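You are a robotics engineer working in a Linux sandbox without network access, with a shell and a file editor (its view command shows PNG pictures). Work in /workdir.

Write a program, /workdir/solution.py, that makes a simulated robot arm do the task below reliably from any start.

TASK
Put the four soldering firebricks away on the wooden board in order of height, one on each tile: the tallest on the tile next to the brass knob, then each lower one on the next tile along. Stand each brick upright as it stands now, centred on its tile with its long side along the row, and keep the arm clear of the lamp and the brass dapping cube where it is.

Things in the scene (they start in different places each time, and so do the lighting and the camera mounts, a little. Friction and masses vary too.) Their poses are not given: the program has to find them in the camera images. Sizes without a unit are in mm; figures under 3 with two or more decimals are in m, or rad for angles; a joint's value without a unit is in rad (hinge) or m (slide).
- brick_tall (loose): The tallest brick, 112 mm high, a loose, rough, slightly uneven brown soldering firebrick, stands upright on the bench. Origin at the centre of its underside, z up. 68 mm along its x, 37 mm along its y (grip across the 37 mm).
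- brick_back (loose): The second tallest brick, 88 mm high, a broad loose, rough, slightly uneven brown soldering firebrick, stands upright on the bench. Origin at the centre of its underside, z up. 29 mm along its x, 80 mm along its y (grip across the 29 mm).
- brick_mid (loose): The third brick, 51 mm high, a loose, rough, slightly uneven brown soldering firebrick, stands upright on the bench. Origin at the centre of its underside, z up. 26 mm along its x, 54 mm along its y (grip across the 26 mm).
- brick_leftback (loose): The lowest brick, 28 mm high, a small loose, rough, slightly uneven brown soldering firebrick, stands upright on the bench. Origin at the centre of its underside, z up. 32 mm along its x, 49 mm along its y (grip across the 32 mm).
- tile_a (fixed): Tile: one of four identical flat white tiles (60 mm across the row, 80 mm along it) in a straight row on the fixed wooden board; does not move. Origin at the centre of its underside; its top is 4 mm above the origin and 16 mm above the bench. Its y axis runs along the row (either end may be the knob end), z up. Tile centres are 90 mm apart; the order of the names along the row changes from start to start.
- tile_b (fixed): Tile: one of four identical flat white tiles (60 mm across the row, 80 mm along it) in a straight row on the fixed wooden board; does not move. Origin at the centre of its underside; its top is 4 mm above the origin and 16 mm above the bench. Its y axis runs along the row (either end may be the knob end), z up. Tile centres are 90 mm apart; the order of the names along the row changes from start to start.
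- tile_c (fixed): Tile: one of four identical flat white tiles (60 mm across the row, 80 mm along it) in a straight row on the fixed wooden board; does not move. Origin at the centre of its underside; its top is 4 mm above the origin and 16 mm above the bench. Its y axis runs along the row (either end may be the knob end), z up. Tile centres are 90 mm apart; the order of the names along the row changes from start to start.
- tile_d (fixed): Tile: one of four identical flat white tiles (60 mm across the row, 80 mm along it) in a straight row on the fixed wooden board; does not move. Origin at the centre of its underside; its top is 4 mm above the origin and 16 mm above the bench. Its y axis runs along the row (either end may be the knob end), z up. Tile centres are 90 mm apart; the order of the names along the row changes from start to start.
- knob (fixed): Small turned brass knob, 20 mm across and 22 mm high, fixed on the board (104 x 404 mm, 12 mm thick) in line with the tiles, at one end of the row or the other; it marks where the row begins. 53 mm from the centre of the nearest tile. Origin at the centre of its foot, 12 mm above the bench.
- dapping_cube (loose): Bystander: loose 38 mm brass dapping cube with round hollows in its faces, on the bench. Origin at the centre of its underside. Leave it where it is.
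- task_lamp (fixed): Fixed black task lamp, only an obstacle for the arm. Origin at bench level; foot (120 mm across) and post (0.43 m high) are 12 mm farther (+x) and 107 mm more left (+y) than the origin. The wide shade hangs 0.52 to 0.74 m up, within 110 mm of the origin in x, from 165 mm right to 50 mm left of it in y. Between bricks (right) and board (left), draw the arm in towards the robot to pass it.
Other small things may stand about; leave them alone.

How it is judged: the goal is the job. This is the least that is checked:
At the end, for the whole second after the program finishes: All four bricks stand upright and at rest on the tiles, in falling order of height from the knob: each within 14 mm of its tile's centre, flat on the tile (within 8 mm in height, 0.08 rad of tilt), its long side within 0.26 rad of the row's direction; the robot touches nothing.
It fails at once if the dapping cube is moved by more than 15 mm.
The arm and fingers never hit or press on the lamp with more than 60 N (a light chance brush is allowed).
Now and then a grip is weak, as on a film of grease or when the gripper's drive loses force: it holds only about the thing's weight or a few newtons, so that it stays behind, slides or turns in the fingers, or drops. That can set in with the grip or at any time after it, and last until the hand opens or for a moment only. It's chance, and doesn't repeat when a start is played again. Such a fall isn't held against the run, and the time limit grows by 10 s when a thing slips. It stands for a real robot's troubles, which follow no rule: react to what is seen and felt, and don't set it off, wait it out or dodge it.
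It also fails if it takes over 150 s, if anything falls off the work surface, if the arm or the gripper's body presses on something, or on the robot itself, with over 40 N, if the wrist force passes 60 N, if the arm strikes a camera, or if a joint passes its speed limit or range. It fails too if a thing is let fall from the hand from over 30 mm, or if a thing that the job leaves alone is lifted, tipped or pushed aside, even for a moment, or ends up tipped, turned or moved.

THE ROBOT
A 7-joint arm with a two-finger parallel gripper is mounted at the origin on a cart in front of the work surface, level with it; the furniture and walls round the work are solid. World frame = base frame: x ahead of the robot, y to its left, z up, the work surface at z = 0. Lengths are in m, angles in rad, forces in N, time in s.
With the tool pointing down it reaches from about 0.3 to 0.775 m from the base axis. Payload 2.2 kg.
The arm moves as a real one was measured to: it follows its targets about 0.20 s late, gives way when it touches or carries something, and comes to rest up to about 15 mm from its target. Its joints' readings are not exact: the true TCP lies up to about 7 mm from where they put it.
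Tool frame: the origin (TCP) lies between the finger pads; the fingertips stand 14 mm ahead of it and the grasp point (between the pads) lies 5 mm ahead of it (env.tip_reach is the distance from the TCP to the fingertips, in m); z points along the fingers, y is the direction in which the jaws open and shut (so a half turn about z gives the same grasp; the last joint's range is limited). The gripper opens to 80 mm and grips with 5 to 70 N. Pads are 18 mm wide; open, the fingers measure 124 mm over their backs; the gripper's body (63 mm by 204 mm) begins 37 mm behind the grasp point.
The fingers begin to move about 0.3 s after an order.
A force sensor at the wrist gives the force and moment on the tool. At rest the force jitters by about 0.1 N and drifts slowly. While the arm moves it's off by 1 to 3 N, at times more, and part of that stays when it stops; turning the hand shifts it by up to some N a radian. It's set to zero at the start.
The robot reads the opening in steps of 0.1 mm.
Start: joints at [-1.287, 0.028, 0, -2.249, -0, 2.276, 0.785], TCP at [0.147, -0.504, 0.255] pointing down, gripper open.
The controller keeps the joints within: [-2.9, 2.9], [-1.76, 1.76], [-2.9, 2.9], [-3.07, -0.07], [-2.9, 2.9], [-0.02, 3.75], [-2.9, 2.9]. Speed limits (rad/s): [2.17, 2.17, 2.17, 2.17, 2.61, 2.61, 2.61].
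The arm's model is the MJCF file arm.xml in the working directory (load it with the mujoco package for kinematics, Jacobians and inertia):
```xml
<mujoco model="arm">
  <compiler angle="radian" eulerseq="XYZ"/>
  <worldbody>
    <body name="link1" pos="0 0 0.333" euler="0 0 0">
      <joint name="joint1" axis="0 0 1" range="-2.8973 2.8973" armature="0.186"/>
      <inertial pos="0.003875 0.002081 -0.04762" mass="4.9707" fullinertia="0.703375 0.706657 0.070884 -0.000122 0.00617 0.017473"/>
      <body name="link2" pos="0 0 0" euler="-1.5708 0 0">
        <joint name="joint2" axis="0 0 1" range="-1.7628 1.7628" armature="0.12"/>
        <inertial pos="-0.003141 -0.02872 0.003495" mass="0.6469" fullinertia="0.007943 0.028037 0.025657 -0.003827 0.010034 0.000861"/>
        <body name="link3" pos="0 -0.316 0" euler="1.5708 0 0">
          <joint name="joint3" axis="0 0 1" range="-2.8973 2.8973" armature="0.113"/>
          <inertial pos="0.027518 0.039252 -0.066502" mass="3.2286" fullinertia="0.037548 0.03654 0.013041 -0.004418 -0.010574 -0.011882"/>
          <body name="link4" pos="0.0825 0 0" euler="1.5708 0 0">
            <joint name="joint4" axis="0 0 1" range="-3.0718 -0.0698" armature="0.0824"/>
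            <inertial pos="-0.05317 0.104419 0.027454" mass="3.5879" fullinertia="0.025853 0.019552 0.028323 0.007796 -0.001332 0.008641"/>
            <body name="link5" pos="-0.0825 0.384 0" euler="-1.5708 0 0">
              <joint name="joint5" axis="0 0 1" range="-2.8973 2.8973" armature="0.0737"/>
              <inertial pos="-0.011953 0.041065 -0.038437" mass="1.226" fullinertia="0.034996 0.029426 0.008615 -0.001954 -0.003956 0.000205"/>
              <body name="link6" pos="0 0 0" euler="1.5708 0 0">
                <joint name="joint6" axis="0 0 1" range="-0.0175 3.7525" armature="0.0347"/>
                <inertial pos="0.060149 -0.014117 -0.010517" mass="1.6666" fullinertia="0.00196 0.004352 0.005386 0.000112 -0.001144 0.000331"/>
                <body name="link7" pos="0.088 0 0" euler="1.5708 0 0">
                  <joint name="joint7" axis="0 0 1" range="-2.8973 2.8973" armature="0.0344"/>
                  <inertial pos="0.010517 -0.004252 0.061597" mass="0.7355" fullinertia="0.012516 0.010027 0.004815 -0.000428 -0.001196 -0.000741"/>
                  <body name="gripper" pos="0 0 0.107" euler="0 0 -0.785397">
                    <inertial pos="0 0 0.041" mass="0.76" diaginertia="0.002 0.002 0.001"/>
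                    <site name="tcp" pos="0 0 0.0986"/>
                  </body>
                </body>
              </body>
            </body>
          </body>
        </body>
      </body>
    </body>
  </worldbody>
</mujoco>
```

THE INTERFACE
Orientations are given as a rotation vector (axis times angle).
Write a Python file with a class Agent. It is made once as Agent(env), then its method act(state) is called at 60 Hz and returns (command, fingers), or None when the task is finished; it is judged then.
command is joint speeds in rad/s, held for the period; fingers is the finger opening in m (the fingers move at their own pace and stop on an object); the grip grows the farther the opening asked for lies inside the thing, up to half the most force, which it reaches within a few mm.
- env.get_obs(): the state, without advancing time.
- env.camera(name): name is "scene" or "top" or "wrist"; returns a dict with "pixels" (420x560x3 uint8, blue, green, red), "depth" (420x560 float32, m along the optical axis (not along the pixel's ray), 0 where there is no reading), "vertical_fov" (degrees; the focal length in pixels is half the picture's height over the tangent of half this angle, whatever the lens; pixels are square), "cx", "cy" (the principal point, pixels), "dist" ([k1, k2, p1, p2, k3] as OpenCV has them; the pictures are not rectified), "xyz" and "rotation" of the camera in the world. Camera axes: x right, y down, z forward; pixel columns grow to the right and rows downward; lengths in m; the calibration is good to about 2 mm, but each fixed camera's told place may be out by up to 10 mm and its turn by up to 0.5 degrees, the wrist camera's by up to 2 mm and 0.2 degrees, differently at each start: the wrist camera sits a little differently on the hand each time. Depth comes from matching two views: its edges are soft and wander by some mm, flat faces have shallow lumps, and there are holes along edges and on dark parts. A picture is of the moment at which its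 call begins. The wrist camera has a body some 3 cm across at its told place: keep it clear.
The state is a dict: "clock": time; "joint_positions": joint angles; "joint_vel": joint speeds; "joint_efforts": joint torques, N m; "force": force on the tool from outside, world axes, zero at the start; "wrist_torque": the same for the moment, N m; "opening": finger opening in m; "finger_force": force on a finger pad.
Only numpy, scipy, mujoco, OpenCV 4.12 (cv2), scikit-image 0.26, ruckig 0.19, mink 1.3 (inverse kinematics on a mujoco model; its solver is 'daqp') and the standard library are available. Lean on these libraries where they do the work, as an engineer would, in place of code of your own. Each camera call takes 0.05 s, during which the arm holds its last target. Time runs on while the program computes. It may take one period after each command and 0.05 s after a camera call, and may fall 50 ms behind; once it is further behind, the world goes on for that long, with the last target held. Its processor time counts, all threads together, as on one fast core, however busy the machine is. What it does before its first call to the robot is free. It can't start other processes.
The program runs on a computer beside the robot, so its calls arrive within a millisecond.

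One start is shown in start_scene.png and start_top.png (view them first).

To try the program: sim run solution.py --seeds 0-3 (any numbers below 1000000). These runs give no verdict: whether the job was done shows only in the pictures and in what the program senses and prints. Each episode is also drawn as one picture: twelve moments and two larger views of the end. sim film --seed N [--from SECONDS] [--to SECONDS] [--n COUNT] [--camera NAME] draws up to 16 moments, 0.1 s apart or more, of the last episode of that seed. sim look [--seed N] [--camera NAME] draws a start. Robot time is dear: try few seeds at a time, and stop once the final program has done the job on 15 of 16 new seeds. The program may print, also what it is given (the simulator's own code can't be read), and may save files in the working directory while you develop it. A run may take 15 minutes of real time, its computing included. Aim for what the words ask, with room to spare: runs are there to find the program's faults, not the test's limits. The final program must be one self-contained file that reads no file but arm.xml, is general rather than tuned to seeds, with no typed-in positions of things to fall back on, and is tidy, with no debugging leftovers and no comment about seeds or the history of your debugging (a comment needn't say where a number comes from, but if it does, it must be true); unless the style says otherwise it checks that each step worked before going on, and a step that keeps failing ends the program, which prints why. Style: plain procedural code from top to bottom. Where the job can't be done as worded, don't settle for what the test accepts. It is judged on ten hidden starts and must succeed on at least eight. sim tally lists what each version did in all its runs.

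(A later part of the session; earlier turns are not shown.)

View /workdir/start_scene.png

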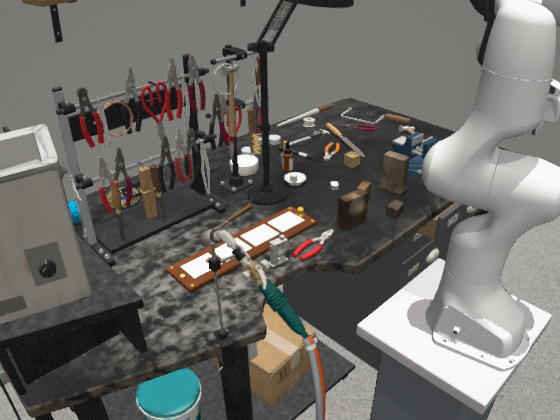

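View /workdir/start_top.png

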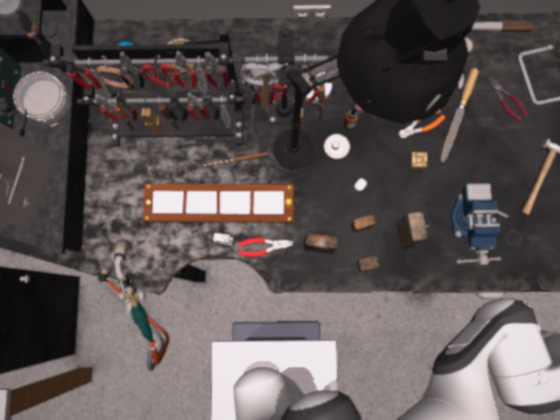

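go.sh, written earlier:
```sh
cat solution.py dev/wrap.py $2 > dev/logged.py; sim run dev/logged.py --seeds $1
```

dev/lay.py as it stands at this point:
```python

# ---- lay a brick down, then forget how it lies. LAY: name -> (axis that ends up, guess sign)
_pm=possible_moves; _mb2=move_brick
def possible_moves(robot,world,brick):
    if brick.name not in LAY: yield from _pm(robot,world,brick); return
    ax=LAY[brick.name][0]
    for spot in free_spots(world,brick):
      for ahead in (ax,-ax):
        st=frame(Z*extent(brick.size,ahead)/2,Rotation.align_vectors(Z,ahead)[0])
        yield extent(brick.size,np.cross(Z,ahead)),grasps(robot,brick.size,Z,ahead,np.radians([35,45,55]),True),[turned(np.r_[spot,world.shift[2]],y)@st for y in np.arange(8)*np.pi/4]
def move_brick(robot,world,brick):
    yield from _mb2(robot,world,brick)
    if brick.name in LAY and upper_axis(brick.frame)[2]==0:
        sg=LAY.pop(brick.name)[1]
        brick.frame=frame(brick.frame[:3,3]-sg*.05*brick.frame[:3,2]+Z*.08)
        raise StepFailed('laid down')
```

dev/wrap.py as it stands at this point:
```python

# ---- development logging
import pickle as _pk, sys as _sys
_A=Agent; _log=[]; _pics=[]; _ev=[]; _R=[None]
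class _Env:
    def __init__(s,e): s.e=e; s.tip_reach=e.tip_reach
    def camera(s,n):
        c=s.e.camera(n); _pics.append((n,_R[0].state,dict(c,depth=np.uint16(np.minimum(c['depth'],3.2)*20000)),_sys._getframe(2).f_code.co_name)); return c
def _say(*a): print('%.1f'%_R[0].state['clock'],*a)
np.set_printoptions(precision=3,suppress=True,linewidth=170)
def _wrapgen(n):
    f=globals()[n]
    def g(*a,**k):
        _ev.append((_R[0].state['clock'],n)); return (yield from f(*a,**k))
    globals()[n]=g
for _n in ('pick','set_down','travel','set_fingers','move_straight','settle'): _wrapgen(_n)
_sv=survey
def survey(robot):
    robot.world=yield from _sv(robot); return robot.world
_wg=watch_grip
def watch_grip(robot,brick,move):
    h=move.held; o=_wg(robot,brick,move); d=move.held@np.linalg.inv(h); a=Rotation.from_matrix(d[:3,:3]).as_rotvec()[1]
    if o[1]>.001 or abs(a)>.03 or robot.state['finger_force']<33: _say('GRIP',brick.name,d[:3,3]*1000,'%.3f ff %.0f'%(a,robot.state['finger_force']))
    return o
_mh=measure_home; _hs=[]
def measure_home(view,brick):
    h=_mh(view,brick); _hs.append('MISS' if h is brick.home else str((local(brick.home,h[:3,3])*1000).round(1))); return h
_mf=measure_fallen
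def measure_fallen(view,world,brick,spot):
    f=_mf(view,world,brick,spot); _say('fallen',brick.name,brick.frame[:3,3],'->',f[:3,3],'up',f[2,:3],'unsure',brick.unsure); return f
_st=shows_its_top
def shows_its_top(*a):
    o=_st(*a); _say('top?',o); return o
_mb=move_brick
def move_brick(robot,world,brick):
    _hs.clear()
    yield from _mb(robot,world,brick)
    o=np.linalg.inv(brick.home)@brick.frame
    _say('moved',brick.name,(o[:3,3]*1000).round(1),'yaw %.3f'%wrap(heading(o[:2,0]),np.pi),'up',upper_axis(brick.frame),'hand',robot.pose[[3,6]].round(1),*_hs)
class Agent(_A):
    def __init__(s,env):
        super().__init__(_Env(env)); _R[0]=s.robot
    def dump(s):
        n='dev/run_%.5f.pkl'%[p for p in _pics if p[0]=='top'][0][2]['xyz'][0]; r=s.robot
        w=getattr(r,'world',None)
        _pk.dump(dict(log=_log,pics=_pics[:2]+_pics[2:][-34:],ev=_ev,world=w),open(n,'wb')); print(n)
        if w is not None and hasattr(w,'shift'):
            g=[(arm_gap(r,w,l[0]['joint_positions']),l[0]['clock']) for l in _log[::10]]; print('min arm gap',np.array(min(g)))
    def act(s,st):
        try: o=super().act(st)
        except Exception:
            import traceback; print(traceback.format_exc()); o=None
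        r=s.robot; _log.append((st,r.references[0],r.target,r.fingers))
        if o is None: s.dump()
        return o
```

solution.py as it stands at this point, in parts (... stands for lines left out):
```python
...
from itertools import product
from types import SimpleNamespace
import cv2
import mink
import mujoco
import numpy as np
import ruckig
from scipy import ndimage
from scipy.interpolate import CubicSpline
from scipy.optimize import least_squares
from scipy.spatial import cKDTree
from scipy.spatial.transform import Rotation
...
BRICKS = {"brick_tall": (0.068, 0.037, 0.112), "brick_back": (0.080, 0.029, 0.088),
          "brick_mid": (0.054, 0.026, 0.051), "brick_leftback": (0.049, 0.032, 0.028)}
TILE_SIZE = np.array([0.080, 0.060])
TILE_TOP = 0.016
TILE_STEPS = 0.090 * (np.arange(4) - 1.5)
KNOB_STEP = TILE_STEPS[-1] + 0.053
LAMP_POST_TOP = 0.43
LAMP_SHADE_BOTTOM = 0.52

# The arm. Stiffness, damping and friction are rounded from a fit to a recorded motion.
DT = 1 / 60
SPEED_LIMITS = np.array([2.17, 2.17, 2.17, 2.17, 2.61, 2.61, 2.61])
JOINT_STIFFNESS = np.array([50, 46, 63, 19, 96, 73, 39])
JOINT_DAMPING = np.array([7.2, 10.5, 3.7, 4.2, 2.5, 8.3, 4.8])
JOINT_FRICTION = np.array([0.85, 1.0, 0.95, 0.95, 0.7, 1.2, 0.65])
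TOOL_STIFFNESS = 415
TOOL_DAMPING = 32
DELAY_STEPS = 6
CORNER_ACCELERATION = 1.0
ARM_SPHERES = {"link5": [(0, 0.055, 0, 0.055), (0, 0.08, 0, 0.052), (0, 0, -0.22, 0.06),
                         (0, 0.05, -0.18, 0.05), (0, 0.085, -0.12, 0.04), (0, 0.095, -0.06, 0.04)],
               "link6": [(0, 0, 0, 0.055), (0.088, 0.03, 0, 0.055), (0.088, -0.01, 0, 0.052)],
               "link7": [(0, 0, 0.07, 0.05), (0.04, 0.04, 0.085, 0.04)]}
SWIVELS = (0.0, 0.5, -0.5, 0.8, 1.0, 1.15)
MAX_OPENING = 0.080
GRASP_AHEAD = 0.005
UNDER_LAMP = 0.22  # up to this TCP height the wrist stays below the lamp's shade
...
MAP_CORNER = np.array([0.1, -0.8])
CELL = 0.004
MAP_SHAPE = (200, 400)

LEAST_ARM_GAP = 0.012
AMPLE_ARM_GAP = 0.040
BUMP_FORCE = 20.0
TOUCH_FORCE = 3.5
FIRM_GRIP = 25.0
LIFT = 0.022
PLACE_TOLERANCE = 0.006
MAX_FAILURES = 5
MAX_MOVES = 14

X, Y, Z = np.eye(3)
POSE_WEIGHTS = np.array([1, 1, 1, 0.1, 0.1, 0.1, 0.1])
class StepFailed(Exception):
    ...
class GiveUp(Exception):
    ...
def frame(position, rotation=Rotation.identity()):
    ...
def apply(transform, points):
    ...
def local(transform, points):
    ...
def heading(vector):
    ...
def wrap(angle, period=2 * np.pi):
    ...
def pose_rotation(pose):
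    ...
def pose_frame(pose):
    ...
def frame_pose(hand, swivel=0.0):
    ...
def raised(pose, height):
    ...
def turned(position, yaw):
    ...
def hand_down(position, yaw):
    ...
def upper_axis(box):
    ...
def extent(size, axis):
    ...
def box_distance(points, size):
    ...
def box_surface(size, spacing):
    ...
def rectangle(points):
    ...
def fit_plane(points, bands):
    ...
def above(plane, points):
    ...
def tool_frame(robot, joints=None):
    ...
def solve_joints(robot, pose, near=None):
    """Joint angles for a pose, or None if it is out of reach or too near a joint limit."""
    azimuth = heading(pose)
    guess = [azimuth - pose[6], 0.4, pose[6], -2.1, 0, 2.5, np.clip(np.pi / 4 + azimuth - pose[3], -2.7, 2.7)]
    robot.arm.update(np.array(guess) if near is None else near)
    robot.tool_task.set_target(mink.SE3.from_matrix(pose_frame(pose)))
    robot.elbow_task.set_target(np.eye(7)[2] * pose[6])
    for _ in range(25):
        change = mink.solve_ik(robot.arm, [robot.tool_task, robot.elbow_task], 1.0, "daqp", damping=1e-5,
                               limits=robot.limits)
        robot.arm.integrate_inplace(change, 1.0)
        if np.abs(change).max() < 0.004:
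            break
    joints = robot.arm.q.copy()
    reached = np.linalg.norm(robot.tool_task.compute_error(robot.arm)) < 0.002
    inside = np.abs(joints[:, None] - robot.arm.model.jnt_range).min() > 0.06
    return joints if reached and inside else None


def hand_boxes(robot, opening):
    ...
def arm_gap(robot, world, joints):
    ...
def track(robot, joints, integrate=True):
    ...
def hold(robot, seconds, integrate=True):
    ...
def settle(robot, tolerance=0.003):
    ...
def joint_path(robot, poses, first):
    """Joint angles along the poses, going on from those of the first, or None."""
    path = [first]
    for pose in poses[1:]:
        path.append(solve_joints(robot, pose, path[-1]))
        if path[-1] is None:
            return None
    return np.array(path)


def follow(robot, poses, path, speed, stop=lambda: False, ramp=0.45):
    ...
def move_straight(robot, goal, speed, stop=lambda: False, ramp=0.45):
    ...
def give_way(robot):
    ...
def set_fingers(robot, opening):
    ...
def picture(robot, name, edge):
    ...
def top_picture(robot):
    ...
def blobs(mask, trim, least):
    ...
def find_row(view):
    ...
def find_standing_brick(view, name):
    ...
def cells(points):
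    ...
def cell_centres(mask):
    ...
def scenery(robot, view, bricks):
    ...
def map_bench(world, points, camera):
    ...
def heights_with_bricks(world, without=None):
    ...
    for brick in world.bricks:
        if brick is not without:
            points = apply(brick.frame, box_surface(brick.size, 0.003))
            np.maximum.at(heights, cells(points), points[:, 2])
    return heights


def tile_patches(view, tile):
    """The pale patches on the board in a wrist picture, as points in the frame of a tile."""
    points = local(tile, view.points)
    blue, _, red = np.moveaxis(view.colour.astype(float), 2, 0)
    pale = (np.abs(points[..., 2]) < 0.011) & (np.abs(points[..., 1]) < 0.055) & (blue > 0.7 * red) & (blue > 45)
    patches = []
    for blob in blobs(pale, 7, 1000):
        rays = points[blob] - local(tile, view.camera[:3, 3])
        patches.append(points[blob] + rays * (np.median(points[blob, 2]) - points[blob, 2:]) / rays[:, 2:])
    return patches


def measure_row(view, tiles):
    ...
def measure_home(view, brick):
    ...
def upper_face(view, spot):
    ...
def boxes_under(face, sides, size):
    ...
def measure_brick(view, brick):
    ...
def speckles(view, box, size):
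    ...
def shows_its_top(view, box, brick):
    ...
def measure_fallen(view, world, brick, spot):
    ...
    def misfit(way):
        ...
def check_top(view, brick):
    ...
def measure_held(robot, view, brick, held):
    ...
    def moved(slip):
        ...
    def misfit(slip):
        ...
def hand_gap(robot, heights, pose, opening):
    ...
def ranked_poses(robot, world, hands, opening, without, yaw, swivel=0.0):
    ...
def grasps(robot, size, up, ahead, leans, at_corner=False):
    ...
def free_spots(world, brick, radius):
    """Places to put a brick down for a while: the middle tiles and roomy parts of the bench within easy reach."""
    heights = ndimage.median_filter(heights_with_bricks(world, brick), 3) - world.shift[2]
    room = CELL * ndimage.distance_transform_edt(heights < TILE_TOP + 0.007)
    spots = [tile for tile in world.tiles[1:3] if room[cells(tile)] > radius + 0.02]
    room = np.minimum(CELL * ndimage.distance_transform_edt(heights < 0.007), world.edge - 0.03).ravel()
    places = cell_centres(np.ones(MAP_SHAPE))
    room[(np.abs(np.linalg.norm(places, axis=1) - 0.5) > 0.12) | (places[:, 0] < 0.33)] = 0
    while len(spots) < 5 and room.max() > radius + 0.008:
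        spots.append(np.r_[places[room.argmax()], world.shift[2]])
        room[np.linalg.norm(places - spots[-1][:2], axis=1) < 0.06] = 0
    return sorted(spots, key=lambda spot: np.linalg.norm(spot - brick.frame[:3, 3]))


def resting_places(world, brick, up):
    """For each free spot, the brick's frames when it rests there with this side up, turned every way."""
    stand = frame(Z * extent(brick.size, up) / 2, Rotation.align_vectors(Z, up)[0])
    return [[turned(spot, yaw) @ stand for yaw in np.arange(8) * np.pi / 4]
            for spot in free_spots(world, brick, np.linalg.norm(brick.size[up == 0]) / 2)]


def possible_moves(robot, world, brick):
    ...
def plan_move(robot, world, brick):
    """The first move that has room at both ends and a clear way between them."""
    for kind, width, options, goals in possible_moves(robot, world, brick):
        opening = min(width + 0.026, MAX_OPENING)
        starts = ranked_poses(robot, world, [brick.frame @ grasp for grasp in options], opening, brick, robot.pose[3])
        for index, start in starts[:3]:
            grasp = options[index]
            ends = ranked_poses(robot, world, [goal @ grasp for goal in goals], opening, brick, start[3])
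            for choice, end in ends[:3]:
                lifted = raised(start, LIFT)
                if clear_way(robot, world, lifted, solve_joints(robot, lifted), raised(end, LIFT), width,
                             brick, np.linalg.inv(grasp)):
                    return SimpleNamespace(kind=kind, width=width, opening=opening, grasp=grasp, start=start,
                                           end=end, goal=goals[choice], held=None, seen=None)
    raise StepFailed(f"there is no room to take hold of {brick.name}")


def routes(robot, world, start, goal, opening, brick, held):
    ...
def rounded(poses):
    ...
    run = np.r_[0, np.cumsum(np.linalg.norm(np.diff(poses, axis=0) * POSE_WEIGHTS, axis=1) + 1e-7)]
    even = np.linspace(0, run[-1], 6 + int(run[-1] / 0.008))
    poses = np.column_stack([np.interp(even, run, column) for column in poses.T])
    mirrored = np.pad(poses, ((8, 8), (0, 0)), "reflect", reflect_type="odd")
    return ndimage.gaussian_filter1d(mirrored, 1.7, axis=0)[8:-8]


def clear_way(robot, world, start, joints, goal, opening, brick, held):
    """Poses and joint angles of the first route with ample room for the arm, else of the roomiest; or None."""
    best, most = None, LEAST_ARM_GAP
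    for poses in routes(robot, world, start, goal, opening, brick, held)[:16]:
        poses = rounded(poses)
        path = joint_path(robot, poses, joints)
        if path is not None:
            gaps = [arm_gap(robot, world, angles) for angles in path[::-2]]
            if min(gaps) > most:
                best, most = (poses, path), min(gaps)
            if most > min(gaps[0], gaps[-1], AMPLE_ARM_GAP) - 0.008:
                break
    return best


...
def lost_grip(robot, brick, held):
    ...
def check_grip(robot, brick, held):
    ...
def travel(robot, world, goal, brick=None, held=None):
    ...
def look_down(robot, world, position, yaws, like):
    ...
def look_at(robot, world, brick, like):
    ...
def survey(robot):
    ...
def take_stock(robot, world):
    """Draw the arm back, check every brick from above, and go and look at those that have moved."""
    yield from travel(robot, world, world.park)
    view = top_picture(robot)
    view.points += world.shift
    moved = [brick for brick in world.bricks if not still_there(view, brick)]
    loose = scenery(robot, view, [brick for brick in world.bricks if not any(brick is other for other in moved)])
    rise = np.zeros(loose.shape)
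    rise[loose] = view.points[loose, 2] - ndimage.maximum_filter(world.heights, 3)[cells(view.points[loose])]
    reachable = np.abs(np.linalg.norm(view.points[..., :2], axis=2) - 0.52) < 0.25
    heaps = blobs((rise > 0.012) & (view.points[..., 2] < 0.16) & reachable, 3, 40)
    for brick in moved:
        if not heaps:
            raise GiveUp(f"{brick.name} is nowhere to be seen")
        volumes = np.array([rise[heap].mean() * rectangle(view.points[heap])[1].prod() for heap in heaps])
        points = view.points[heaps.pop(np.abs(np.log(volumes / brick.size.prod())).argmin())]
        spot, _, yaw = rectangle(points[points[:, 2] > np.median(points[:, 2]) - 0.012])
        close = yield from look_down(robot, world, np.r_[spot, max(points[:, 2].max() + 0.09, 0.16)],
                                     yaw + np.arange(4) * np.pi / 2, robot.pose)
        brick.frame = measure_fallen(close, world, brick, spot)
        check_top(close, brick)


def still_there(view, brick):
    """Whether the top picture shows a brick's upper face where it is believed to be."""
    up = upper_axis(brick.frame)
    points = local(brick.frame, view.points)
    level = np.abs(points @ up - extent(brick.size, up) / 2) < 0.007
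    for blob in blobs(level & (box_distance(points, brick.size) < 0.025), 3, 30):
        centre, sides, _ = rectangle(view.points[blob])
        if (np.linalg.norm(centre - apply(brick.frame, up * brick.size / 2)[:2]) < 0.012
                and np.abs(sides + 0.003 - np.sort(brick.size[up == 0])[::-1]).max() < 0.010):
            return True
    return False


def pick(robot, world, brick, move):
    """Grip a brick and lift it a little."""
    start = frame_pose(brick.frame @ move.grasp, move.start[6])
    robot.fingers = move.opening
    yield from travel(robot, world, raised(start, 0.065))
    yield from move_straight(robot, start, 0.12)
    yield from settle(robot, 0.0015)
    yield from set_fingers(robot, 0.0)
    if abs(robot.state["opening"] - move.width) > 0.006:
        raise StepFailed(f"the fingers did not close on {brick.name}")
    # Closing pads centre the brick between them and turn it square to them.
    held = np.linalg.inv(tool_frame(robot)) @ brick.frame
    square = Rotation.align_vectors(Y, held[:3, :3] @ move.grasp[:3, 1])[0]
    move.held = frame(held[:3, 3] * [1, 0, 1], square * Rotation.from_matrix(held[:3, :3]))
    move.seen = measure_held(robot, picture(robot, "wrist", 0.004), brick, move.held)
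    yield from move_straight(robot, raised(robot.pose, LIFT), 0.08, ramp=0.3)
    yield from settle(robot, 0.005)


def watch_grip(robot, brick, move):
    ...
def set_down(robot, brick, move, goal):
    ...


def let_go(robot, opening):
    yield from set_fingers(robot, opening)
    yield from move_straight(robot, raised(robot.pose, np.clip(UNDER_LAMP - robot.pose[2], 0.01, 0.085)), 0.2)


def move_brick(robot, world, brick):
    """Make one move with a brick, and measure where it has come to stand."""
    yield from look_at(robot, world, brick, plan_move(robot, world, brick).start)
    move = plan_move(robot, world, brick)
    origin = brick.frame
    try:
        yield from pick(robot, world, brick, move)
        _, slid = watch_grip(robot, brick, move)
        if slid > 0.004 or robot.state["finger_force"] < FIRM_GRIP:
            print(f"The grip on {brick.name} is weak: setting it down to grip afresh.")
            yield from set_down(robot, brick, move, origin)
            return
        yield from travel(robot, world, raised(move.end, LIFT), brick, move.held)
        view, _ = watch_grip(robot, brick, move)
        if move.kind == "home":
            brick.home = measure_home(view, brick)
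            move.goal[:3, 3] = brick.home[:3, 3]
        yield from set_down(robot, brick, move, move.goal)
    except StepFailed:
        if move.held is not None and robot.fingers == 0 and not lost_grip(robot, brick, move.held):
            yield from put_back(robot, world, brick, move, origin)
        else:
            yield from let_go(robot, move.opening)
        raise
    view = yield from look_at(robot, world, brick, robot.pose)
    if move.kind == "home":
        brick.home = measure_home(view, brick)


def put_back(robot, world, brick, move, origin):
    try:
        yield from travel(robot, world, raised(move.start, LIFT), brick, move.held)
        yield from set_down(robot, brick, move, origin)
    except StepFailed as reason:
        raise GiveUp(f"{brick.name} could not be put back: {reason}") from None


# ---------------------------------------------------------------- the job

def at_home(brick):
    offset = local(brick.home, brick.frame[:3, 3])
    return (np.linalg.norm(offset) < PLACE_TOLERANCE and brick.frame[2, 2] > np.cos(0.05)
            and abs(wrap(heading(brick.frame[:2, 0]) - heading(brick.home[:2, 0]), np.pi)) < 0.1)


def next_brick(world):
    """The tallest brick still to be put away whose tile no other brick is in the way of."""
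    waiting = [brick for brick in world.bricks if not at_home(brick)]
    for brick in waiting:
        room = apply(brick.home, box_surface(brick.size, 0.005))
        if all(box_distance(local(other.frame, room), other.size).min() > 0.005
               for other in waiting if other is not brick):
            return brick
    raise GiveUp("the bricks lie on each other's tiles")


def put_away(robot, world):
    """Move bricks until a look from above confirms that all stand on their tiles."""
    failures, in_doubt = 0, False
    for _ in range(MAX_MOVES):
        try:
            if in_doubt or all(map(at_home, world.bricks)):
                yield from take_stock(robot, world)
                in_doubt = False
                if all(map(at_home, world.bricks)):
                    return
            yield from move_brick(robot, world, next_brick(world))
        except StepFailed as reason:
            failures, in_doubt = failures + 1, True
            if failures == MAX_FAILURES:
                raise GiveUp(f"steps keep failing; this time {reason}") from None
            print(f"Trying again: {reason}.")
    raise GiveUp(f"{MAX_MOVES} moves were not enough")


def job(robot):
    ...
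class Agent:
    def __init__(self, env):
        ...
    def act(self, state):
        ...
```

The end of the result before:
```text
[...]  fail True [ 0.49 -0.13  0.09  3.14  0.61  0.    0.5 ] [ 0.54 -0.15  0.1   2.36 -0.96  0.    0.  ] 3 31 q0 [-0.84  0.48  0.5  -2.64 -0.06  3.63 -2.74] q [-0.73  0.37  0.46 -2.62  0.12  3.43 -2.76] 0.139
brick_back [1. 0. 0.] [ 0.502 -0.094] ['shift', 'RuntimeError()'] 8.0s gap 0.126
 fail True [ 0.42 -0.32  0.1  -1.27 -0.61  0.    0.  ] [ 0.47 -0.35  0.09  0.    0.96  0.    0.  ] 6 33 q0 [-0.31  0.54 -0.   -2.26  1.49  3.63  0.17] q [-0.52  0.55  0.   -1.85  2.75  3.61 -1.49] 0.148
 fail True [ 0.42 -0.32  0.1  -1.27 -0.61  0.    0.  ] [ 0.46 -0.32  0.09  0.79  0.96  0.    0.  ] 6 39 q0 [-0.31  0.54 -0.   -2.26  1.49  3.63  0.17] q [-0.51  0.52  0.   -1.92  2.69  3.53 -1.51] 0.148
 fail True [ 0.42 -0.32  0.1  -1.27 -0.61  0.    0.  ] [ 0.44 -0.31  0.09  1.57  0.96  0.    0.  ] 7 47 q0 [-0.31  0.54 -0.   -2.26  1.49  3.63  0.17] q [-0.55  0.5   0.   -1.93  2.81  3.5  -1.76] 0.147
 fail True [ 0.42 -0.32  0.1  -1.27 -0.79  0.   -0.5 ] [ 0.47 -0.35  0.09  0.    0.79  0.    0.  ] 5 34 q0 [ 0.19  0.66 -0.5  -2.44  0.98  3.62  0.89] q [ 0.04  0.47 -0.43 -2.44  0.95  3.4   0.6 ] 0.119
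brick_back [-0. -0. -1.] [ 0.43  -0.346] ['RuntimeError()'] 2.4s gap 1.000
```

```bash
cd /workdir; python - <<'E'
s=open('solution.py').read()
def rep(a,b):
    global s
    assert s.count(a)==1,a;s=s.replace(a,b)
rep("JOINT_STIFFNESS = np.array([50, 46, 63, 19, 96, 73, 39])","JOINT_STIFFNESS = np.array([50, 46, 63, 19, 80, 73, 39])")
rep("[7.2, 10.5, 3.7, 4.2, 2.5, 8.3, 4.8]","[7.2, 10.5, 7.0, 4.2, 7.7, 8.3, 4.8]")
rep("[0.85, 1.0, 0.95, 0.95, 0.7, 1.2, 0.65]","[0.85, 1.0, 0.95, 0.95, 1.5, 1.2, 0.65]")
rep("Stiffness, damping and friction are rounded from a fit to a recorded motion.","Stiffness, damping and friction are rough values, guided by fits to recorded motions.")
rep('''or None if it is out of reach or too near a joint limit."""''','''or None if it is out of reach or too near a limit or a straight wrist."""''')
rep('''    return joints if reached and inside else None''','''    singular = abs(pose[4]) > 0.3 and joints[5] > np.pi - 0.2
    return joints if reached and inside and not singular else None''')
rep('''    room = np.minimum(CELL * ndimage.distance_transform_edt(heights < 0.007), world.edge - 0.03).ravel()
''','''    room = np.min([CELL * ndimage.distance_transform_edt(heights < 0.007), world.edge - 0.03,
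                   CELL * ndimage.distance_transform_edt(heights < 0.2) - 0.12], axis=0).ravel()
''')
rep("starts[:3]","starts[:2]");rep("ends[:3]","ends[:2]")
rep("brick, np.linalg.inv(grasp)):","brick, np.linalg.inv(grasp), tries=16 if kind == \"home\" else 2):")
rep("def clear_way(robot, world, start, joints, goal, opening, brick, held):","def clear_way(robot, world, start, joints, goal, opening, brick, held, tries=16):")
rep("brick, held)[:16]:","brick, held)[:tries]:")
rep('''                lifted = raised(start, LIFT)
                if clear_way(robot, world, lifted, solve_joints(robot, lifted), raised(end, LIFT), width,
                             brick, np''','''                if clear_way(robot, world, start, solve_joints(robot, start), raised(end, LIFT), width,
                             brick, np''')
open('solution.py','w').write(s)
E
cd dev; OMP_NUM_THREADS=1 OPENBLAS_NUM_THREADS=1 python kin.py nf > k.txt; head -26 k.txt | awk '{print $NF}' | sort | head -3; head -26 k.txt | grep -c Fail;  tail -48 k.txt
```

```text
0.034
0.034
0.034
0
brick_tall [-0. -0. -1.] [ 0.335 -0.131] ['turn', "StepFailed('there is no room to take hold of brick_tall')"] 7.8s gap 0.018
brick_back [1. 0. 0.] [ 0.41  -0.095] ['shift', 'turn', 'home'] 5.9s gap 0.039
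brick_mid [0. 1. 0.] [ 0.41  -0.129] ['shift', 'turn', 'home'] 6.7s gap 0.059
brick_leftback [0. 1. 0.] [ 0.478 -0.279] ['turn', 'home'] 2.6s gap 0.034
brick_tall [0. 0. 1.] [0.507 0.146] ['home'] 1.0s gap 0.044
brick_back [0. 0. 1.] [ 0.427 -0.079] ['home'] 0.9s gap 0.055
brick_mid [1. 0. 0.] [ 0.41  -0.066] ['turn', 'home'] 3.4s gap 0.036
brick_leftback [-0. -0. -1.] [ 0.434 -0.142] ['turn', 'turn', 'home'] 4.1s gap 0.034
brick_tall [0. 1. 0.] [ 0.439 -0.136] ["StepFailed('there is no room to take hold of brick_tall')"] 2.0s gap 1.000
brick_back [0. 0. 1.] [ 0.512 -0.078] ['home'] 1.3s gap 0.135
brick_mid [0. 0. 1.] [ 0.443 -0.247] ['home'] 1.1s gap 0.078
brick_leftback [0. 1. 0.] [ 0.465 -0.182] ['turn', 'home'] 2.8s gap 0.026
brick_tall [0. 1. 0.] [ 0.441 -0.202] ['shift', 'turn', 'home'] 4.4s gap 0.032
brick_back [0. 0. 1.] [ 0.346 -0.223] ['home'] 1.1s gap 0.135
brick_mid [0. 0. 1.] [ 0.366 -0.159] ['home'] 1.0s gap 0.041
brick_leftback [-0. -0. -1.] [ 0.472 -0.095] ['turn', 'turn', 'home'] 3.7s gap 0.034
brick_tall [1. 0. 0.] [ 0.472 -0.186] ['shift', 'turn', 'home'] 4.9s gap 0.017
brick_back [0. 0. 1.] [ 0.442 -0.187] ['home'] 1.1s gap 0.046
brick_mid [0. 1. 0.] [0.513 0.054] ['shift', 'turn', 'home'] 4.9s gap 0.051
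brick_leftback [1. 0. 0.] [0.514 0.022] ['shift', 'turn', 'home'] 5.8s gap 0.034
brick_tall [0. 1. 0.] [ 0.345 -0.224] ['shift', 'turn', 'home'] 7.1s gap 0.050
brick_back [-0. -0. -1.] [ 0.427 -0.161] ['turn', 'shift', 'turn', 'home'] 9.8s gap 0.033
brick_mid [0. 1. 0.] [ 0.442 -0.179] ['turn', 'home'] 2.3s gap 0.042
brick_leftback [-0. -0. -1.] [ 0.41  -0.098] ['turn', 'turn', 'home'] 4.4s gap 0.034
brick_tall [0. 1. 0.] [ 0.378 -0.098] ["StepFailed('there is no room to take hold of brick_tall')"] 2.4s gap 1.000
brick_back [1. 0. 0.] [ 0.462 -0.013] ['turn', 'home'] 3.4s gap 0.026
brick_mid [1. 0. 0.] [ 0.502 -0.196] ["StepFailed('there is no room to take hold of brick_mid')"] 4.3s gap 1.000
brick_leftback [-0. -0. -1.] [ 0.491 -0.18 ] ['turn', 'turn', 'home'] 4.2s gap 0.034
brick_tall [0. 0. 1.] [ 0.469 -0.081] ['home'] 1.3s gap 0.056
brick_back [1. 0. 0.] [ 0.502 -0.094] ['shift', 'turn', 'home'] 5.8s gap 0.056
brick_mid [0. 1. 0.] [0.506 0.238] ['shift', 'turn', 'home'] 5.9s gap 0.047
brick_leftback [0. 0. 1.] [ 0.381 -0.259] ['home'] 0.9s gap 0.084
brick_tall [0. 1. 0.] [ 0.485 -0.092] ["StepFailed('there is no room to take hold of brick_tall')"] 2.9s gap 1.000
brick_back [1. 0. 0.] [0.53  0.112] ['turn', 'home'] 4.5s gap 0.021
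brick_mid [0. 1. 0.] [ 0.414 -0.069] ['shift', 'turn', 'home'] 6.2s gap 0.059
brick_leftback [0. 1. 0.] [ 0.501 -0.179] ['shift', 'shift', 'shift', 'shift', 'shift'] 17.9s gap 0.069
brick_tall [0. 1. 0.] [ 0.439 -0.085] ['shift', 'turn', 'home'] 4.9s gap 0.053
brick_back [-0. -0. -1.] [ 0.43  -0.346] ['turn', 'turn', 'home'] 3.4s gap 0.065
brick_mid [1. 0. 0.] [ 0.399 -0.191] ['shift', 'turn', 'home'] 4.5s gap 0.050
brick_leftback [1. 0. 0.] [ 0.497 -0.125] ['turn', 'home'] 1.6s gap 0.034
brick_tall [-0. -0. -1.] [ 0.471 -0.156] ['turn', 'shift', 'turn', 'home'] 6.9s gap 0.017
brick_back [0. 0. 1.] [ 0.412 -0.293] ['home'] 1.3s gap 0.054
brick_mid [-0. -0. -1.] [0.517 0.222] ['turn', 'turn', 'home'] 4.2s gap 0.037
brick_leftback [-0. -0. -1.] [ 0.399 -0.133] ['turn', 'turn', 'home'] 6.5s gap 0.034
brick_tall [0. 1. 0.] [ 0.501 -0.131] ['shift', 'turn', 'home'] 5.1s gap 0.053
brick_back [1. 0. 0.] [0.524 0.141] ['turn', 'home'] 2.2s gap 0.031
brick_mid [0. 0. 1.] [ 0.45  -0.195] ['home'] 0.9s gap 0.078
brick_leftback [-0. -0. -1.] [ 0.455 -0.133] ['turn', 'turn', 'home'] 2.6s gap 0.034
```

```bash
cd /workdir; python - <<'E'
s=open('solution.py').read()
def between(a,b,new):
    global s
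    i=s.index(a);j=s.index(b,i);s=s[:i]+new+s[j:]
def rep(a,b):
    global s
    assert s.count(a)==1,a;s=s.replace(a,b)
rep("FIRM_GRIP = 25.0","FIRM_GRIP = 32.0")
between("def next_brick(","def put_away(",'''def next_move(robot, world):
    """The tallest brick still to be put away that has a free tile and room for the hand, and its move."""
    waiting = [brick for brick in world.bricks if not at_home(brick)]
    for brick in waiting:
        room = apply(brick.home, box_surface(brick.size, 0.005))
        if all(box_distance(local(other.frame, room), other.size).min() > 0.005
               for other in waiting if other is not brick):
            move = plan_move(robot, world, brick)
            if move:
                return brick, move
    raise StepFailed("there is no room to move " + " or ".join(brick.name for brick in waiting))


''')
rep("move_brick(robot, world, next_brick(world))","move_brick(robot, world, *next_move(robot, world))")
rep('''    raise StepFailed(f"there is no room to take hold of {brick.name}")


def routes''','''    return None


def routes''')
rep("a clear way between them.","a clear way between them, or None.")
rep('''def move_brick(robot, world, brick):
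    """Make one move with a brick, and measure where it has come to stand."""
    yield from look_at(robot, world, brick, plan_move(robot, world, brick).start)
    move = plan_move(robot, world, brick)
''','''def move_brick(robot, world, brick, draft):
    """Measure a brick closely, make one move with it, and measure where it has come to rest."""
    yield from look_at(robot, world, brick, draft.start)
    move = plan_move(robot, world, brick)
    if move is None:
        raise StepFailed(f"there is no room to take hold of {brick.name}")
''')
rep("    start = frame_pose(brick.frame @ move.grasp, move.start[6])\n","")
rep("raised(start, 0.065))\n    yield from move_straight(robot, start, 0.12)","raised(move.start, 0.065))\n    yield from move_straight(robot, move.start, 0.12)")
rep("    moved = [brick for brick in world.bricks if not still_there(view, brick)]\n    loose = scenery(robot, view, [brick for brick in world.bricks if not any(brick is other for other in moved)])\n",
"    unmoved, moved = [], []\n    for brick in world.bricks:\n        (unmoved if still_there(view, brick) else moved).append(brick)\n    loose = scenery(robot, view, unmoved)\n")
i=s.index("def still_there(");j=s.index("def pick(");blk=s[i:j];s=s[:i]+s[j:];rep("def tile_patches(",blk+"def tile_patches(")
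i=s.index("def put_back(");j=s.index("# ---------------------------------------------------------------- the job");blk=s[i:j];s=s[:i]+s[j:];rep("def move_brick(",blk+"def move_brick(")
open('solution.py','w').write(s)
w=open('dev/wrap.py').read()
w=w.replace("def move_brick(robot,world,brick):","def move_brick(robot,world,brick,*a):").replace("_mb(robot,world,brick)","_mb(robot,world,brick,*a)");open('dev/wrap.py','w').write(w)
w=open('dev/lay.py').read()
w=w.replace("def move_brick(robot,world,brick):","def move_brick(robot,world,brick,*a):").replace("_mb2(robot,world,brick)","_mb2(robot,world,brick,*a)")
i=w.index("    for spot in free");j=w.index("def move_brick")
w=w[:i]+"""    for ahead in (ax,-ax):
      for goals in resting_places(world,brick,ahead):
        yield 'turn',extent(brick.size,np.cross(Z,ahead)),grasps(robot,brick.size,Z,ahead,np.radians([35,45,55]),True),goals
"""+w[j:];open('dev/lay.py','w').write(w)
E
sed -n 1,330p solution.py | head -130; awk 'length>120' solution.py; wc -l solution.py; sed -n '/steps of the job/,$p' solution.py
```

```bash
cd /workdir; rm dev/run_*; (cat dev/lay.py; echo "LAY={'brick_tall':(Y,-1)}") > dev/i1.py; sh go.sh 9 dev/i1.py
```

```text
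"""Stand four firebricks on a row of tiles, tallest next to the brass knob.

The job is written as generators: each yield hands one command to the robot.
A *pose* is [x, y, z, yaw, lean, roll, swivel] of the TCP; swivel is joint 3.
A *frame* is a 4x4 matrix. A brick's frame is at its middle, with x along its
long side, y across it and z towards its top.
"""
from itertools import product
from types import SimpleNamespace

import cv2
import mink
import mujoco
import numpy as np
import ruckig
from scipy import ndimage
from scipy.interpolate import CubicSpline
from scipy.optimize import least_squares
from scipy.spatial import cKDTree
from scipy.spatial.transform import Rotation

# The things, tallest brick first: length, width, height.
BRICKS = {"brick_tall": (0.068, 0.037, 0.112), "brick_back": (0.080, 0.029, 0.088),
          "brick_mid": (0.054, 0.026, 0.051), "brick_leftback": (0.049, 0.032, 0.028)}
TILE_SIZE = np.array([0.080, 0.060])
TILE_TOP = 0.016
TILE_STEPS = 0.090 * (np.arange(4) - 1.5)
KNOB_STEP = TILE_STEPS[-1] + 0.053
LAMP_POST_TOP = 0.43
LAMP_SHADE_BOTTOM = 0.52

# The arm. Stiffness, damping and friction are rough values, guided by fits to recorded motions.
DT = 1 / 60
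SPEED_LIMITS = np.array([2.17, 2.17, 2.17, 2.17, 2.61, 2.61, 2.61])
JOINT_STIFFNESS = np.array([50, 46, 63, 19, 80, 73, 39])
JOINT_DAMPING = np.array([7.2, 10.5, 7.0, 4.2, 7.7, 8.3, 4.8])
JOINT_FRICTION = np.array([0.85, 1.0, 0.95, 0.95, 1.5, 1.2, 0.65])
TOOL_STIFFNESS = 415
TOOL_DAMPING = 32
DELAY_STEPS = 6
CORNER_ACCELERATION = 1.0
ARM_SPHERES = {"link5": [(0, 0.055, 0, 0.055), (0, 0.08, 0, 0.052), (0, 0, -0.22, 0.06),
                         (0, 0.05, -0.18, 0.05), (0, 0.085, -0.12, 0.04), (0, 0.095, -0.06, 0.04)],
               "link6": [(0, 0, 0, 0.055), (0.088, 0.03, 0, 0.055), (0.088, -0.01, 0, 0.052)],
               "link7": [(0, 0, 0.07, 0.05), (0.04, 0.04, 0.085, 0.04)]}
SWIVELS = (0.0, 0.5, -0.5, 0.8, 1.0, 1.15)
MAX_OPENING = 0.080
GRASP_AHEAD = 0.005
UNDER_LAMP = 0.22  # up to this TCP height the wrist stays below the lamp's shade

# The map of the bench: corner, cell size and number of cells.
MAP_CORNER = np.array([0.1, -0.8])
CELL = 0.004
MAP_SHAPE = (200, 400)

LEAST_ARM_GAP = 0.012
AMPLE_ARM_GAP = 0.040
BUMP_FORCE = 20.0
TOUCH_FORCE = 3.5
FIRM_GRIP = 32.0
LIFT = 0.022
PLACE_TOLERANCE = 0.006
MAX_FAILURES = 5
MAX_MOVES = 14

X, Y, Z = np.eye(3)
POSE_WEIGHTS = np.array([1, 1, 1, 0.1, 0.1, 0.1, 0.1])


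class StepFailed(Exception):
    """A step did not work; it may be tried again."""


class GiveUp(Exception):
    """The job cannot be finished."""


# ---------------------------------------------------------------- geometry

def frame(position, rotation=Rotation.identity()):
    result = np.eye(4)
    result[:3, :3] = rotation.as_matrix()
    result[:3, 3] = position
    return result


def apply(transform, points):
    return points @ transform[:3, :3].T + transform[:3, 3]


def local(transform, points):
    return (points - transform[:3, 3]) @ transform[:3, :3]


def heading(vector):
    return np.arctan2(vector[1], vector[0])


def wrap(angle, period=2 * np.pi):
    return (angle + period / 2) % period - period / 2


def pose_rotation(pose):
    return Rotation.from_euler("ZYX", pose[..., 3:6] + [0, 0, np.pi])


def pose_frame(pose):
    return frame(pose[:3], pose_rotation(pose))


def frame_pose(hand, swivel=0.0):
    """The pose of a hand frame, its yaw unwrapped into the last joint's range."""
    yaw, lean, roll = Rotation.from_matrix(hand[:3, :3]).as_euler("ZYX")
    middle = heading(hand[:2, 3]) + np.pi / 4
    return np.r_[hand[:3, 3], middle + wrap(yaw - middle), lean, wrap(roll - np.pi), swivel]


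def raised(pose, height):
    return pose + [0, 0, height, 0, 0, 0, 0]


def turned(position, yaw):
    return frame(position, Rotation.from_euler("z", yaw))


def hand_down(position, yaw):
    return pose_frame(np.r_[position, yaw, 0, 0])


def upper_axis(box):
1053 solution.py
# ---------------------------------------------------------------- steps of the job

def lost_grip(robot, brick, held):
    """Whether the fingers have shut on nothing; until they do, the brick goes with the hand."""
    if robot.state["opening"] < extent(brick.size, held[1, :3]) - 0.008:
        return True
    brick.frame = tool_frame(robot) @ held
    return False


def check_grip(robot, brick, held):
    if lost_grip(robot, brick, held):
        raise StepFailed(f"{brick.name} slipped out of the fingers")


def travel(robot, world, goal, brick=None, held=None):
    """Go to the goal, or as near above it as is clear, by a way that keeps the arm off the lamp."""
    opening = max(robot.fingers, robot.state["opening"])
    way = clear_way(robot, world, robot.pose, robot.references[-1], goal, opening, brick, held)
    if way is None:
        raise StepFailed("there is no clear way for the arm")
    if brick:
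        yield from follow(robot, *way, 0.2, lambda: lost_grip(robot, brick, held), ramp=0.5)
        check_grip(robot, brick, held)
    else:
        yield from follow(robot, *way, 0.4, ramp=0.55)
    yield from settle(robot)


def look_down(robot, world, position, yaws, like):
    """Take a wrist picture with the hand pointing down at one of the yaws, in a posture like a given pose's."""
    hands = [hand_down(position, yaw) for yaw in yaws]
    poses = ranked_poses(robot, world, hands, MAX_OPENING, None, like[3], like[6])
    if not poses:
        raise StepFailed("there is no room to take a close look")
    robot.fingers = MAX_OPENING
    yield from travel(robot, world, poses[0][1])
    return picture(robot, "wrist", 0.008)


def look_at(robot, world, brick, like):
    """Measure a brick from just above it, in the posture that handles it."""
    top = apply(brick.frame, upper_axis(brick.frame) * brick.size / 2)
    view = yield from look_down(robot, world, top + Z * 0.07, [like[3], like[3] + np.pi], like)
    brick.frame = measure_brick(view, brick)
    check_top(view, brick)
    return view


def survey(robot):
    """Find everything from above, then measure the row and find the knob with the wrist camera."""
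    view = top_picture(robot)
    rough = find_row(view)
    world = SimpleNamespace(park=robot.pose, bricks=[
        SimpleNamespace(name=name, size=np.array(size), frame=find_standing_brick(view, name),
                        speckles=None, unsure=False) for name, size in BRICKS.items()])
    points = view.points[scenery(robot, view, world.bricks)]
    map_bench(world, points, view.camera[:3, 3])

    along = (rough[-1] - rough[0]) / np.ptp(TILE_STEPS)
    found, knob_heights = {}, []
    for end, step in ((-1, -0.10), (1, 0.115)):
        position = rough.mean(axis=0) + step * along + Z * 0.21
        close = yield from look_down(robot, world, position, [heading(along)], robot.pose)
        found.update(measure_row(close, rough))
        if not found:
            raise GiveUp("the wrist camera sees no tile")
        world.shift = np.mean([centre - rough[k] for k, centre in found.items()], axis=0)
        spot = rough.mean(axis=0) + world.shift + end * KNOB_STEP * along
        there = close.points[np.linalg.norm(close.points[..., :2] - spot[:2], axis=2) < 0.012]
        knob_heights.append(np.percentile(there[:, 2], 90) - spot[2] if len(there) else 0.0)
    if len(found) < 2 or np.ptp(knob_heights) < 0.008:
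        raise GiveUp("the tiles and the knob cannot be made out")

    slope, middle = np.polyfit(TILE_STEPS[list(found)], list(found.values()), 1)
    world.tiles = tiles = middle + TILE_STEPS[:, None] * slope / np.linalg.norm(slope)
    map_bench(world, points + world.shift, view.camera[:3, 3] + world.shift)
    for brick, tile in zip(world.bricks, tiles if knob_heights[0] > knob_heights[1] else tiles[::-1]):
        brick.frame[:3, 3] += world.shift
        brick.home = turned(tile + Z * brick.size[2] / 2, heading(slope))
    return world


def take_stock(robot, world):
    """Draw the arm back, check every brick from above, and go and look at those that have moved."""
    yield from travel(robot, world, world.park)
    view = top_picture(robot)
    view.points += world.shift
    unmoved, moved = [], []
    for brick in world.bricks:
        (unmoved if still_there(view, brick) else moved).append(brick)
    loose = scenery(robot, view, unmoved)
    rise = np.zeros(loose.shape)
    rise[loose] = view.points[loose, 2] - ndimage.maximum_filter(world.heights, 3)[cells(view.points[loose])]
    reachable = np.abs(np.linalg.norm(view.points[..., :2], axis=2) - 0.52) < 0.25
    heaps = blobs((rise > 0.012) & (view.points[..., 2] < 0.16) & reachable, 3, 40)
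    for brick in moved:
        if not heaps:
            raise GiveUp(f"{brick.name} is nowhere to be seen")
        volumes = np.array([rise[heap].mean() * rectangle(view.points[heap])[1].prod() for heap in heaps])
        points = view.points[heaps.pop(np.abs(np.log(volumes / brick.size.prod())).argmin())]
        spot, _, yaw = rectangle(points[points[:, 2] > np.median(points[:, 2]) - 0.012])
        close = yield from look_down(robot, world, np.r_[spot, max(points[:, 2].max() + 0.09, 0.16)],
                                     yaw + np.arange(4) * np.pi / 2, robot.pose)
        brick.frame = measure_fallen(close, world, brick, spot)
        check_top(close, brick)


def pick(robot, world, brick, move):
    """Grip a brick and lift it a little."""
    robot.fingers = move.opening
    yield from travel(robot, world, raised(move.start, 0.065))
    yield from move_straight(robot, move.start, 0.12)
    yield from settle(robot, 0.0015)
    yield from set_fingers(robot, 0.0)
    if abs(robot.state["opening"] - move.width) > 0.006:
        raise StepFailed(f"the fingers did not close on {brick.name}")
    # Closing pads centre the brick between them and turn it square to them.
    held = np.linalg.inv(tool_frame(robot)) @ brick.frame
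    square = Rotation.align_vectors(Y, held[:3, :3] @ move.grasp[:3, 1])[0]
    move.held = frame(held[:3, 3] * [1, 0, 1], square * Rotation.from_matrix(held[:3, :3]))
    move.seen = measure_held(robot, picture(robot, "wrist", 0.004), brick, move.held)
    yield from move_straight(robot, raised(robot.pose, LIFT), 0.08, ramp=0.3)
    yield from settle(robot, 0.005)


def watch_grip(robot, brick, move):
    """See how the brick lies in the fingers now; return the picture and how far it has slid."""
    check_grip(robot, brick, move.held)
    view = picture(robot, "wrist", 0.004)
    seen = measure_held(robot, view, brick, move.seen)
    slip = seen @ np.linalg.inv(move.seen)
    move.held, move.seen = slip @ move.held, seen
    return view, np.linalg.norm(slip[:3, 3])


def set_down(robot, brick, move, goal):
    """Lower the held brick until it rests at the goal, let go and lift the hand clear."""
    pose = frame_pose(goal @ np.linalg.inv(move.held), robot.pose[6])
    pose[3] = robot.pose[3] + wrap(pose[3] - robot.pose[3])
    yield from move_straight(robot, raised(pose, np.clip(robot.pose[2] - pose[2], 0.002, 0.006)), 0.1)
    yield from settle(robot, 0.0015)
    check_grip(robot, brick, move.held)
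    force = robot.state["force"][2]
    touched = yield from move_straight(robot, raised(pose, -0.014), 0.015,
                                       lambda: robot.state["force"][2] - force > TOUCH_FORCE, ramp=0.15)
    yield from give_way(robot)
    # A weak grip lets the brick slide back up the fingers without the touch being felt.
    if not touched and watch_grip(robot, brick, move)[1] < 0.004:
        raise StepFailed(f"{brick.name} did not touch down")
    brick.frame = goal
    yield from let_go(robot, move.opening)


def let_go(robot, opening):
    yield from set_fingers(robot, opening)
    yield from move_straight(robot, raised(robot.pose, np.clip(UNDER_LAMP - robot.pose[2], 0.01, 0.085)), 0.2)


def put_back(robot, world, brick, move, origin):
    try:
        yield from travel(robot, world, raised(move.start, LIFT), brick, move.held)
        yield from set_down(robot, brick, move, origin)
    except StepFailed as reason:
        raise GiveUp(f"{brick.name} could not be put back: {reason}") from None


def move_brick(robot, world, brick, draft):
    """Measure a brick closely, make one move with it, and measure where it has come to rest."""
    yield from look_at(robot, world, brick, draft.start)
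    move = plan_move(robot, world, brick)
    if move is None:
        raise StepFailed(f"there is no room to take hold of {brick.name}")
    origin = brick.frame
    try:
        yield from pick(robot, world, brick, move)
        _, slid = watch_grip(robot, brick, move)
        if slid > 0.004 or robot.state["finger_force"] < FIRM_GRIP:
            print(f"The grip on {brick.name} is weak: setting it down to grip afresh.")
            yield from set_down(robot, brick, move, origin)
            return
        yield from travel(robot, world, raised(move.end, LIFT), brick, move.held)
        view, _ = watch_grip(robot, brick, move)
        if move.kind == "home":
            brick.home = measure_home(view, brick)
            move.goal[:3, 3] = brick.home[:3, 3]
        yield from set_down(robot, brick, move, move.goal)
    except StepFailed:
        if move.held is not None and robot.fingers == 0 and not lost_grip(robot, brick, move.held):
            yield from put_back(robot, world, brick, move, origin)
        else:
            yield from let_go(robot, move.opening)
        raise
    view = yield from look_at(robot, world, brick, robot.pose)
    if move.kind == "home":
        brick.home = measure_home(view, brick)


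# ---------------------------------------------------------------- the job

def at_home(brick):
    offset = local(brick.home, brick.frame[:3, 3])
    return (np.linalg.norm(offset) < PLACE_TOLERANCE and brick.frame[2, 2] > np.cos(0.05)
            and abs(wrap(heading(brick.frame[:2, 0]) - heading(brick.home[:2, 0]), np.pi)) < 0.1)


def next_move(robot, world):
    """The tallest brick still to be put away that has a free tile and room for the hand, and its move."""
    waiting = [brick for brick in world.bricks if not at_home(brick)]
    for brick in waiting:
        room = apply(brick.home, box_surface(brick.size, 0.005))
        if all(box_distance(local(other.frame, room), other.size).min() > 0.005
               for other in waiting if other is not brick):
            move = plan_move(robot, world, brick)
            if move:
                return brick, move
    raise StepFailed("there is no room to move " + " or ".join(brick.name for brick in waiting))


def put_away(robot, world):
    """Move bricks until a look from above confirms that all stand on their tiles."""
    failures, in_doubt = 0, False
    for _ in range(MAX_MOVES):
        try:
            if in_doubt or all(map(at_home, world.bricks)):
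                yield from take_stock(robot, world)
                in_doubt = False
                if all(map(at_home, world.bricks)):
                    return
            yield from move_brick(robot, world, *next_move(robot, world))
        except StepFailed as reason:
            failures, in_doubt = failures + 1, True
            if failures == MAX_FAILURES:
                raise GiveUp(f"steps keep failing; this time {reason}") from None
            print(f"Trying again: {reason}.")
    raise GiveUp(f"{MAX_MOVES} moves were not enough")


def job(robot):
    robot.target = robot.state["joint_positions"].copy()
    robot.references = [robot.target] * (DELAY_STEPS + 1)
    hand = tool_frame(robot)
    robot.pose = frame_pose(hand, robot.target[2])
    robot.camera_offset = local(hand, picture(robot, "wrist", 0.008).camera[:3, 3])
    try:
        world = yield from survey(robot)
        yield from put_away(robot, world)
        print("All four bricks stand on their tiles.")
    except (GiveUp, StepFailed) as reason:
        print(f"Stopped: {reason}.")


class Agent:
    def __init__(self, env):
        model = mujoco.MjModel.from_xml_path("arm.xml")
        self.robot = SimpleNamespace(
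            env=env, arm=mink.Configuration(model), limits=[mink.ConfigurationLimit(model)],
            tool_task=mink.FrameTask("tcp", "site", position_cost=1.0, orientation_cost=0.5, lm_damping=0.1),
            elbow_task=mink.PostureTask(model, cost=0.05 * np.eye(7)[2]),
            bias=np.zeros(7), sliding=np.zeros(7), fingers=MAX_OPENING, rays={})
        self.steps = job(self.robot)

    def act(self, state):
        self.robot.state = state
        return next(self.steps, None)
```

```text
seed 9: ran (128.04 s, 4.01 s of it while the program computed)
  peaks (forces smoothed over 0.04 s; joint_speed as a share of its limit): {'wrist_N': 4.32, 'joint_speed': 0.55}
  printed:
    18.0 moved brick_tall [ 95.8  -6.4 -37.7] yaw 1.520 up [0. 1. 0.] hand [1.6 0. ]
    Trying again: laid down.
    24.5 fallen brick_tall [0.551 0.062 0.117] -> [0.55  0.112 0.037] up [ 0. -1.  0.] unsure True
    31.3 GRIP brick_tall [11.449  0.    13.966] 0.006 ff 16
    The grip on brick_tall is weak: setting it down to grip afresh.
    35.0 moved brick_tall [ 96.9  -5.7 -38.3] yaw 1.515 up [-0. -1. -0.] hand [1.6 0.5]
    43.3 GRIP brick_tall [-1.95  -0.    -2.588] -0.005 ff 35
    48.4 top? False
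    48.4 moved brick_tall [100.   -2.7   0.4] yaw 1.549 up [-0. -0. -1.] hand [1.6 0. ]
    61.4 moved brick_tall [ 95.   -5.7 -37.7] yaw 1.526 up [-0. -1. -0.] hand [ 1.6 -0. ]
    74.4 moved brick_tall [96.3 -2.5  0.4] yaw 1.563 up [0. 0. 1.] hand [ 1.6 -0. ]
    84.9 moved brick_tall [-0.2  2.4 -0.3] yaw -0.011 up [0. 0. 1.] hand [-1.5  0. ] [-3.5  4.6  0.3] [-0.3 -0.9  0.3]
    98.4 moved brick_back [-1.4 -1.4 -0.5] yaw -0.010 up [0. 0. 1.] hand [1.6 0. ] [-1.9  1.2  0.3] MISS
    110.3 moved brick_mid [ 1.7 -2.6  0.1] yaw 0.007 up [0. 0. 1.] hand [1.6 0. ] [-0.9  2.   0.1] [-0.2  0.1 -0.1]
    119.7 GRIP brick_leftback [-0.097  0.     3.928] -0.010 ff 35
    123.3 moved brick_leftback [ 0.2 -2.5 -0.3] yaw 0.001 up [0. 0. 1.] hand [1.6 0.8] [ 1.7  5.  -1.1] [ 0.3 -1.1  0.2]
    All four bricks stand on their tiles.
    dev/run_0.22323.pkl
    min arm gap [ 0.024 59.242]
seed 9 drawn, picture: /workdir/pics/film_25_9.png
1 run
```

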